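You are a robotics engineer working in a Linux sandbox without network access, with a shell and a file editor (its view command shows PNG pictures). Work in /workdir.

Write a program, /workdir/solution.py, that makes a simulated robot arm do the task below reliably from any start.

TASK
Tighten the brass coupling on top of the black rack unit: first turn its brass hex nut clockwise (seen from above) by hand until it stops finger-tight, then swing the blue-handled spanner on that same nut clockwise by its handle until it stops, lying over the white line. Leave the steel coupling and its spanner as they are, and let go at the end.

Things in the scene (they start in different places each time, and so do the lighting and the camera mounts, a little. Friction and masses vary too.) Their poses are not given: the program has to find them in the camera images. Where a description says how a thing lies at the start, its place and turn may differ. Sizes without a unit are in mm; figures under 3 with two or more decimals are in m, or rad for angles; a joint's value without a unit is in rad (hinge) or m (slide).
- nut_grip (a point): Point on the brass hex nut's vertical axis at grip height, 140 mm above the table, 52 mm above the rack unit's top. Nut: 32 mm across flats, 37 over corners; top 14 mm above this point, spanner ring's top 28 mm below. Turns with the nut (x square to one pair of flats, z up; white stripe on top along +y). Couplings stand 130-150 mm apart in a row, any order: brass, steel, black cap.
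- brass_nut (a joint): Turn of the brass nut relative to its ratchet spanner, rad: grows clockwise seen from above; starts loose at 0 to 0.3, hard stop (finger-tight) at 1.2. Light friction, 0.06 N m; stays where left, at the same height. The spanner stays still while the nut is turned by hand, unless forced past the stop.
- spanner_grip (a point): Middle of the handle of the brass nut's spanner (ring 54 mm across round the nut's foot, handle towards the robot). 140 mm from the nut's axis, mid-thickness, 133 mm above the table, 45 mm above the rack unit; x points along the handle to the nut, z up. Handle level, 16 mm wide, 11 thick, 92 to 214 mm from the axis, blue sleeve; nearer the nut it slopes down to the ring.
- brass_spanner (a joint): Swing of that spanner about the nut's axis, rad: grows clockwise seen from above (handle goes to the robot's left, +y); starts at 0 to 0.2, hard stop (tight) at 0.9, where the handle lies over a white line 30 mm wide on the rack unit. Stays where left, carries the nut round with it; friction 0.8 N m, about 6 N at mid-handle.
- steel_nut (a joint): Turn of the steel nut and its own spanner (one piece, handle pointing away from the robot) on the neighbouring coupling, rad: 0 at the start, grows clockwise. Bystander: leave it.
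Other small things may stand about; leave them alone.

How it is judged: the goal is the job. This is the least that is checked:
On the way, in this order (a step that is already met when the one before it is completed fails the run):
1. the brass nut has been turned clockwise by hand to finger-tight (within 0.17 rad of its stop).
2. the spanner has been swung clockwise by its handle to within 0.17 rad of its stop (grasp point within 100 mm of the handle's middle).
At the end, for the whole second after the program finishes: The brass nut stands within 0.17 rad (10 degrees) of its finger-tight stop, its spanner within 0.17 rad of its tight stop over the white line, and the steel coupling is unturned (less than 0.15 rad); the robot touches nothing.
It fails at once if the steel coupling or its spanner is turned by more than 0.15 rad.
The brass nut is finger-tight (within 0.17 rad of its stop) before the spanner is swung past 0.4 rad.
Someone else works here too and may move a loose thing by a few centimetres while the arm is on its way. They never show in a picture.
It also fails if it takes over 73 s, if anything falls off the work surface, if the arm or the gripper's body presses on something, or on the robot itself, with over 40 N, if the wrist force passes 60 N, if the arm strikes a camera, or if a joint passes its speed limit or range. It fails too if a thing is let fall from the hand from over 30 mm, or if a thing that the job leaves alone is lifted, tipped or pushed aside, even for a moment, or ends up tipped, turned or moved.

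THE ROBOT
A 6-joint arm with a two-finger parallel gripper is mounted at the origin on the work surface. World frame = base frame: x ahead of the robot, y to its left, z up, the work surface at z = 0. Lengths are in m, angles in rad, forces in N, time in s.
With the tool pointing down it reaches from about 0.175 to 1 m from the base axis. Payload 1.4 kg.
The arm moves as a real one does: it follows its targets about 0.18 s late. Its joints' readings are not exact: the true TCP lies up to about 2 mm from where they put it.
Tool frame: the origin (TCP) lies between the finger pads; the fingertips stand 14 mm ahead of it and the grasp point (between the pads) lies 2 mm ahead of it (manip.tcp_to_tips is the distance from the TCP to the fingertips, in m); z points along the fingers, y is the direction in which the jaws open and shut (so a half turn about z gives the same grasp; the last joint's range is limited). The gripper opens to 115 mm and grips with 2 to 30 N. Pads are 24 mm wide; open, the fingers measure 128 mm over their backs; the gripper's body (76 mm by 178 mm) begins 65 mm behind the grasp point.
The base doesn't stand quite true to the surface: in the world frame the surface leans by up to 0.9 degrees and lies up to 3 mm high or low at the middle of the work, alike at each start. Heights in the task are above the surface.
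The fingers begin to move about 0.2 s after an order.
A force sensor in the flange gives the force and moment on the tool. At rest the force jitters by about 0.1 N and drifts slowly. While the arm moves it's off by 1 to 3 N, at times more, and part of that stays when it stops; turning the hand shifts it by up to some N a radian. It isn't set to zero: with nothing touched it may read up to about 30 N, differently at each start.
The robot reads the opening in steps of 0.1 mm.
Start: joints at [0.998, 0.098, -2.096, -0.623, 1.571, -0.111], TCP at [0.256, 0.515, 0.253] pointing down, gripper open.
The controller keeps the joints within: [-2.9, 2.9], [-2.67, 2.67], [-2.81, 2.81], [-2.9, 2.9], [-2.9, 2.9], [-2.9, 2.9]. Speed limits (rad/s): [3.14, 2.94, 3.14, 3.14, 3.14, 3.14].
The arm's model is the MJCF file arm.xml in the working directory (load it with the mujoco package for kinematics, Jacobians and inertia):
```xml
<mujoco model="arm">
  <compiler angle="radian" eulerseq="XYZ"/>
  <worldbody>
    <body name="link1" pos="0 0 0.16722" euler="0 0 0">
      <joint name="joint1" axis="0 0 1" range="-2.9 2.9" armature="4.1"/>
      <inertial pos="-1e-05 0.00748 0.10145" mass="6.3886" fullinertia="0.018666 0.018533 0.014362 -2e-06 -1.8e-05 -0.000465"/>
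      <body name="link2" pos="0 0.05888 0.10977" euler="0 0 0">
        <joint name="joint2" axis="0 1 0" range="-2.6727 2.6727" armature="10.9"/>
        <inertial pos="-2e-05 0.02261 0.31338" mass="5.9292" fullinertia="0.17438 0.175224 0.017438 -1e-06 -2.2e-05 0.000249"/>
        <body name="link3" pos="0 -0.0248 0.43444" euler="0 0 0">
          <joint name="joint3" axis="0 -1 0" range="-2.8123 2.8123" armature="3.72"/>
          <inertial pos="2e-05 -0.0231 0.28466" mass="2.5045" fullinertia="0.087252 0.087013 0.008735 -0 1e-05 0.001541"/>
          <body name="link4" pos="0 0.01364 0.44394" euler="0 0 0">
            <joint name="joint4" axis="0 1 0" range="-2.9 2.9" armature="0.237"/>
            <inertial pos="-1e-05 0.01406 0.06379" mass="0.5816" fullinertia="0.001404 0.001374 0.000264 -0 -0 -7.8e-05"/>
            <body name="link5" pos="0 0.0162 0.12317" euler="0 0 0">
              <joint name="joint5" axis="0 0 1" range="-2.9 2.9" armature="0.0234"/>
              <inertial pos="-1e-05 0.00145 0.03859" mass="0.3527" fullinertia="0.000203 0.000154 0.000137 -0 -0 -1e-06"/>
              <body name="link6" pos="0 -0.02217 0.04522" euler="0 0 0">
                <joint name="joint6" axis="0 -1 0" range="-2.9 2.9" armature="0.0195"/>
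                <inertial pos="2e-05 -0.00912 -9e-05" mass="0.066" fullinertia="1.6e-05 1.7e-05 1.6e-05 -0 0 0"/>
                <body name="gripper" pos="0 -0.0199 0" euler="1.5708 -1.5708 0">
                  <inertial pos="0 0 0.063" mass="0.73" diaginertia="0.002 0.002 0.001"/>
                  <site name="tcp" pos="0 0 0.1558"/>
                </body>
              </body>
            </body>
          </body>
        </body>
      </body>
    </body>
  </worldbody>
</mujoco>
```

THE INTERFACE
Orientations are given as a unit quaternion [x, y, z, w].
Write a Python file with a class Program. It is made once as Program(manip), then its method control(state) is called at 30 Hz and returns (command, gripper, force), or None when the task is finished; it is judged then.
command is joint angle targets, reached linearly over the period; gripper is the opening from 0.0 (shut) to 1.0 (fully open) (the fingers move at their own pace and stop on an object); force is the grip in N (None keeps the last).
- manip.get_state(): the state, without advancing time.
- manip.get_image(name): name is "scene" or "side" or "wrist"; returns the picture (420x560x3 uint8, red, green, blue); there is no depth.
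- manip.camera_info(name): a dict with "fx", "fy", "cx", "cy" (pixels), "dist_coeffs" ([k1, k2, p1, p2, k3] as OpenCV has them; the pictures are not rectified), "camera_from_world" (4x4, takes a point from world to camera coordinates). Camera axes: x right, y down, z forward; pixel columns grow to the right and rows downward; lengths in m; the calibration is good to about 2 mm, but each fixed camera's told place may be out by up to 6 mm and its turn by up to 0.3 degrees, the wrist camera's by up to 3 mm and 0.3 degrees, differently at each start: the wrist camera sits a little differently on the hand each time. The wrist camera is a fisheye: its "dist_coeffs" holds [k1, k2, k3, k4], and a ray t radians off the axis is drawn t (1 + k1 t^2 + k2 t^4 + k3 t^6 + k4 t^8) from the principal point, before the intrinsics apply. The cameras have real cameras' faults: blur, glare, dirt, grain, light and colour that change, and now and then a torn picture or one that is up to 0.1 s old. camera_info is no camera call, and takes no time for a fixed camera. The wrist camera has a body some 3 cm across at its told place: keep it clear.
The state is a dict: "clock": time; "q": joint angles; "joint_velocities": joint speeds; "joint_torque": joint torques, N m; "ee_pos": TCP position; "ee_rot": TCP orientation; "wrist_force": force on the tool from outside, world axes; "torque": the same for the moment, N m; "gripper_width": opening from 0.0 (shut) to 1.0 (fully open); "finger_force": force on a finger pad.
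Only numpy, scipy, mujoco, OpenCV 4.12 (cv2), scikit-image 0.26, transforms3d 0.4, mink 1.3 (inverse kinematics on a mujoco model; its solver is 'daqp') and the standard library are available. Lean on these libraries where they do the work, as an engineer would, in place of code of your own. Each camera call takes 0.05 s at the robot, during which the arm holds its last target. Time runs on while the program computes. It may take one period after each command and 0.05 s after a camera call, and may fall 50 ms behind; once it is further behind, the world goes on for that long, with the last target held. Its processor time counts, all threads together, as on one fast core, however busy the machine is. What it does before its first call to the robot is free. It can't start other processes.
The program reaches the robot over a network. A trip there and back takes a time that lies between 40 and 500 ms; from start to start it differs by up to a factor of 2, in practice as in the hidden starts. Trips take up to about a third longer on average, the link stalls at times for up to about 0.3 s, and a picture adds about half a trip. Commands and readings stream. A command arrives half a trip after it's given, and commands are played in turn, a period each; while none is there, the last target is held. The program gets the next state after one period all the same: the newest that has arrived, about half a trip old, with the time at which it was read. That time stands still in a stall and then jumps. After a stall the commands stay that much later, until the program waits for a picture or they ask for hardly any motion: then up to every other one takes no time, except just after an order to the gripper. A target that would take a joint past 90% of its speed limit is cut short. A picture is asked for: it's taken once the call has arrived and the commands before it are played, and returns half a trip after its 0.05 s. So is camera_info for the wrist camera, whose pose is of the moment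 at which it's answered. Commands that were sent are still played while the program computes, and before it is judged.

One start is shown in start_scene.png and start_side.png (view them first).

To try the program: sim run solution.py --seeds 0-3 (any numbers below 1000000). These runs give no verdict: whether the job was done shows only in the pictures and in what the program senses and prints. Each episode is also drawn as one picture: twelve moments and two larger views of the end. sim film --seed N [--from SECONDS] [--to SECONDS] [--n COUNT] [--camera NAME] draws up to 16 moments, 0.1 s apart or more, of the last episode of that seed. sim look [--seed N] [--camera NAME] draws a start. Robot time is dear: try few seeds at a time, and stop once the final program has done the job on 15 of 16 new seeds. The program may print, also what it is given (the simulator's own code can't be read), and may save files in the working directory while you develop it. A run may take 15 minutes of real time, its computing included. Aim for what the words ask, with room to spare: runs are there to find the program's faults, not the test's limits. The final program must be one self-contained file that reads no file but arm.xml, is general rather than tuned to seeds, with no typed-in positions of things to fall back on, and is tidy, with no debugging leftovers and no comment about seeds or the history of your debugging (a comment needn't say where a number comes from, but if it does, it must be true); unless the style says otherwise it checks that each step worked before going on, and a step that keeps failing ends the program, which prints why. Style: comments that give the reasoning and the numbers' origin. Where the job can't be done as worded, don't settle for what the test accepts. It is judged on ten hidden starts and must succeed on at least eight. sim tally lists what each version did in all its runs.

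View /workdir/start_scene.png

View /workdir/start_side.png

```bash
cd /workdir; ls -la; sim --help; sim run --help; sim look --help; sim film --help; nproc
```

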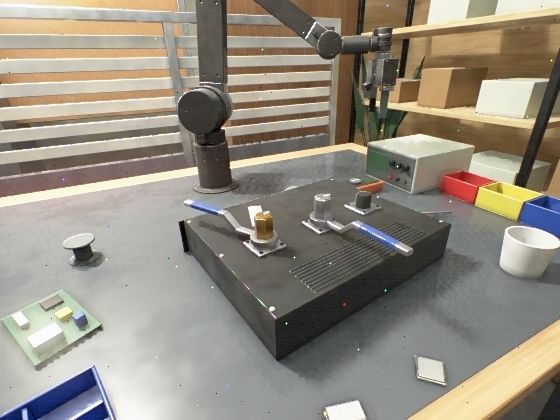

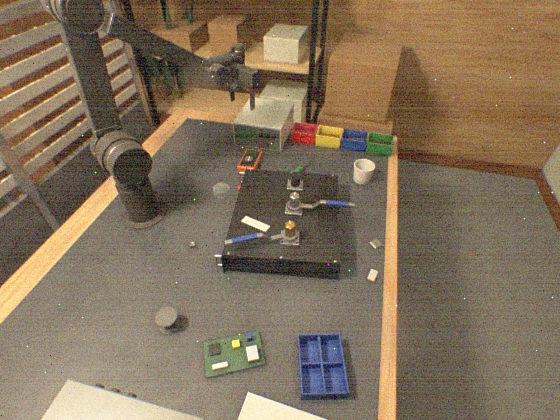

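```text
total 840
drwxr-xr-x  3 agent agent   4096 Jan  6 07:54 .
drwxr-xr-x 23 root  root    4096 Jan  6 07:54 ..
-rw-r--r--  1 agent agent   2087 Jan  1  1970 arm.xml
drwxr-xr-x  2 agent agent   4096 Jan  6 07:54 pics
-rw-r--r--  1 agent agent 342561 Jan  1  1970 start_scene.png
-rw-r--r--  1 agent agent 498104 Jan  1  1970 start_side.png
usage: sim [-h] {run,look,film,tally} ...

positional arguments:
  {run,look,film,tally}

options:
  -h, --help            show this help message and exit
usage: sim run [-h] [--seeds SEEDS] [--film] program

positional arguments:
  program

options:
  -h, --help     show this help message and exit
  --seeds SEEDS
  --film
usage: sim look [-h] [--seed SEED] [--camera CAMERA]

options:
  -h, --help       show this help message and exit
  --seed SEED
  --camera CAMERA
usage: sim film [-h] [--seed SEED] [--from START] [--to STOP] [--n N]
                [--camera CAMERA]

options:
  -h, --help       show this help message and exit
  --seed SEED
  --from START
  --to STOP
  --n N
  --camera CAMERA
4
```

```bash
cd /workdir; for s in 1 2 3 4 5 6; do sim look --seed $s; done; sim look --seed 1 --camera wrist; ls pics; sim tally; python -c "import sys;print(sys.version)"
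```

```text
picture: /workdir/pics/look_1.png
picture: /workdir/pics/look_2.png
picture: /workdir/pics/look_3.png
picture: /workdir/pics/look_4.png
picture: /workdir/pics/look_5.png
picture: /workdir/pics/look_6.png
picture: /workdir/pics/look_7.png
look_1.png
look_2.png
look_3.png
look_4.png
look_5.png
look_6.png
look_7.png
no runs yet
3.13.15 (main, Aug  5 2026, 12:25:43) [GCC 15.3.0]
```

```bash
cd /workdir; python -c "
import cv2,numpy as np
ims=[cv2.imread(f'pics/look_{i}.png') for i in range(1,8)]
print([i.shape for i in ims])
"
```

View /workdir/pics/look_1.png

View /workdir/pics/look_7.png

```text
[(420, 560, 3), (420, 560, 3), (420, 560, 3), (420, 560, 3), (420, 560, 3), (420, 560, 3), (420, 560, 3)]
```

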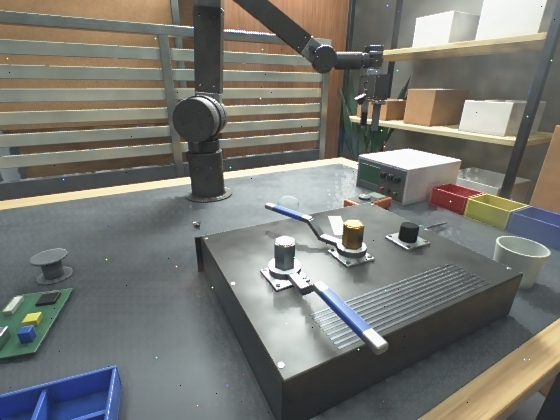

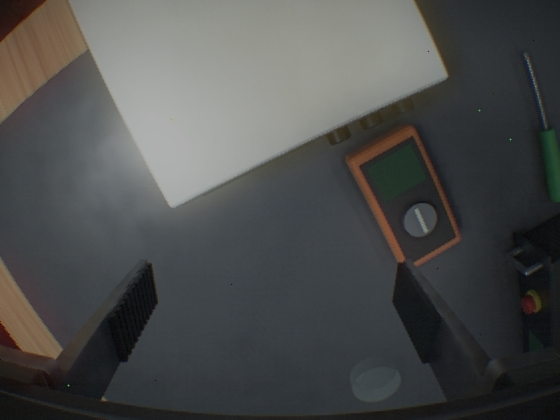

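```bash
cd /workdir; mkdir -p dev; python -c "
import cv2,numpy as np
ims=[cv2.imread(f'pics/look_{i}.png') for i in range(1,7)]
cv2.imwrite('dev/m.png',np.vstack([np.hstack(ims[:3]),np.hstack(ims[3:])]))
"
cat > dev/probe.py <<'E'
import numpy as np,cv2,pickle
class Program:
    def __init__(s,m):
        s.m=m
        np.set_printoptions(precision=4,suppress=True)
        print(m.get_state()); print(m.tcp_to_tips, [a for a in dir(m) if a[0]!='_'])
        for c in ['scene','side','wrist']: print(c,m.camera_info(c))
        print(m.get_state())
    def control(s,st): return None
E
sim run dev/probe.py --seeds 1
```

View /workdir/dev/m.png

```text
seed 1: ran (1.41 s)
  peaks (forces smoothed over 0.04 s; joint_speed as a share of its limit): {'wrist_N': 0.02, 'joint_speed': 0.0}
  printed:
    {'clock': 0.0, 'q': array([ 0.9976,  0.0979, -2.0957, -0.6224,  1.5708, -0.1114]), 'joint_velocities': array([-0.0001,  0.0001, -0.0007, -0.0005,  0.001 ,  0.0009]), 'joint_torque': array([ -0.0449, -20.7451,  15.3609,  -2.2972,   0.0104,   0.0093]), 'ee_pos': array([0.2562, 0.5147, 0.2524]), 'ee_rot': array([ 0.8502,  0.5265, -0.0002,  0.0001]), 'wrist_force': array([ 0.649 , -4.7051, -2.0607]), 'torque': array([-0.0435,  0.0239, -0.059 ]), 'finger_force': 0.0, 'gripper_width': 1.000034752389227}
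    0.014 ['MotionError', 'camera_info', 'get_image', 'get_state', 'tcp_to_tips']
    scene {'fx': 305.08333333333337, 'fy': 305.08333333333337, 'cx': 279.7916666666667, 'cy': 209.79166666666666, 'dist_coeffs': array([0., 0., 0., 0., 0.]), 'camera_from_world': array([[ 0.4791,  0.8778, -0.0028, -0.2652],
           [ 0.3334, -0.1849, -0.9245, -0.0586],
           [-0.812 ,  0.442 , -0.3812,  1.1364],
           [ 0.    ,  0.    ,  0.    ,  1.    ]])}
    side {'fx': 341.8625, 'fy': 341.38124999999997, 'cx': 283.56, 'cy': 212.11625, 'dist_coeffs': array([-0.0551,  0.0623, -0.0006,  0.0009, -0.0206]), 'camera_from_world': array([[ 0.9814,  0.19  , -0.028 , -0.552 ],
           [ 0.1136, -0.6921, -0.7128,  0.0337],
           [-0.1548,  0.6964, -0.7008,  1.3442],
           [ 0.    ,  0.    ,  0.    ,  1.    ]])}
    wrist {'fx': 366.8875, 'fy': 366.625, 'cx': 279.5, 'cy': 209.5, 'dist_coeffs': array([-0.012,  0.   ,  0.   ,  0.   ]), 'camera_from_world': array([[ 0.895 , -0.446 , -0.0006, -0.0003],
           [-0.4245, -0.8523,  0.3055,  0.5063],
           [-0.1368, -0.2732, -0.9522,  0.5694],
           [ 0.    ,  0.    ,  0.    ,  1.    ]])}
    {'clock': 0.0583, 'q': array([ 0.9976,  0.0979, -2.0957, -0.6224,  1.5708, -0.1114]), 'joint_velocities': array([-0.0001,  0.0001,  0.    , -0.0005,  0.0009,  0.0004]), 'joint_torque': array([ -0.0561, -20.7668,  15.3477,  -2.2818,   0.0097,   0.0005]), 'ee_pos': array([0.2562, 0.5147, 0.2524]), 'ee_rot': array([ 0.8502,  0.5265, -0.0002,  0.0001]), 'wrist_force': array([ 0.7984, -4.7072, -1.9748]), 'torque': array([-0.0543,  0.0207, -0.0614]), 'finger_force': 0.0, 'gripper_width': 1.000034752389227}
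1 run
```

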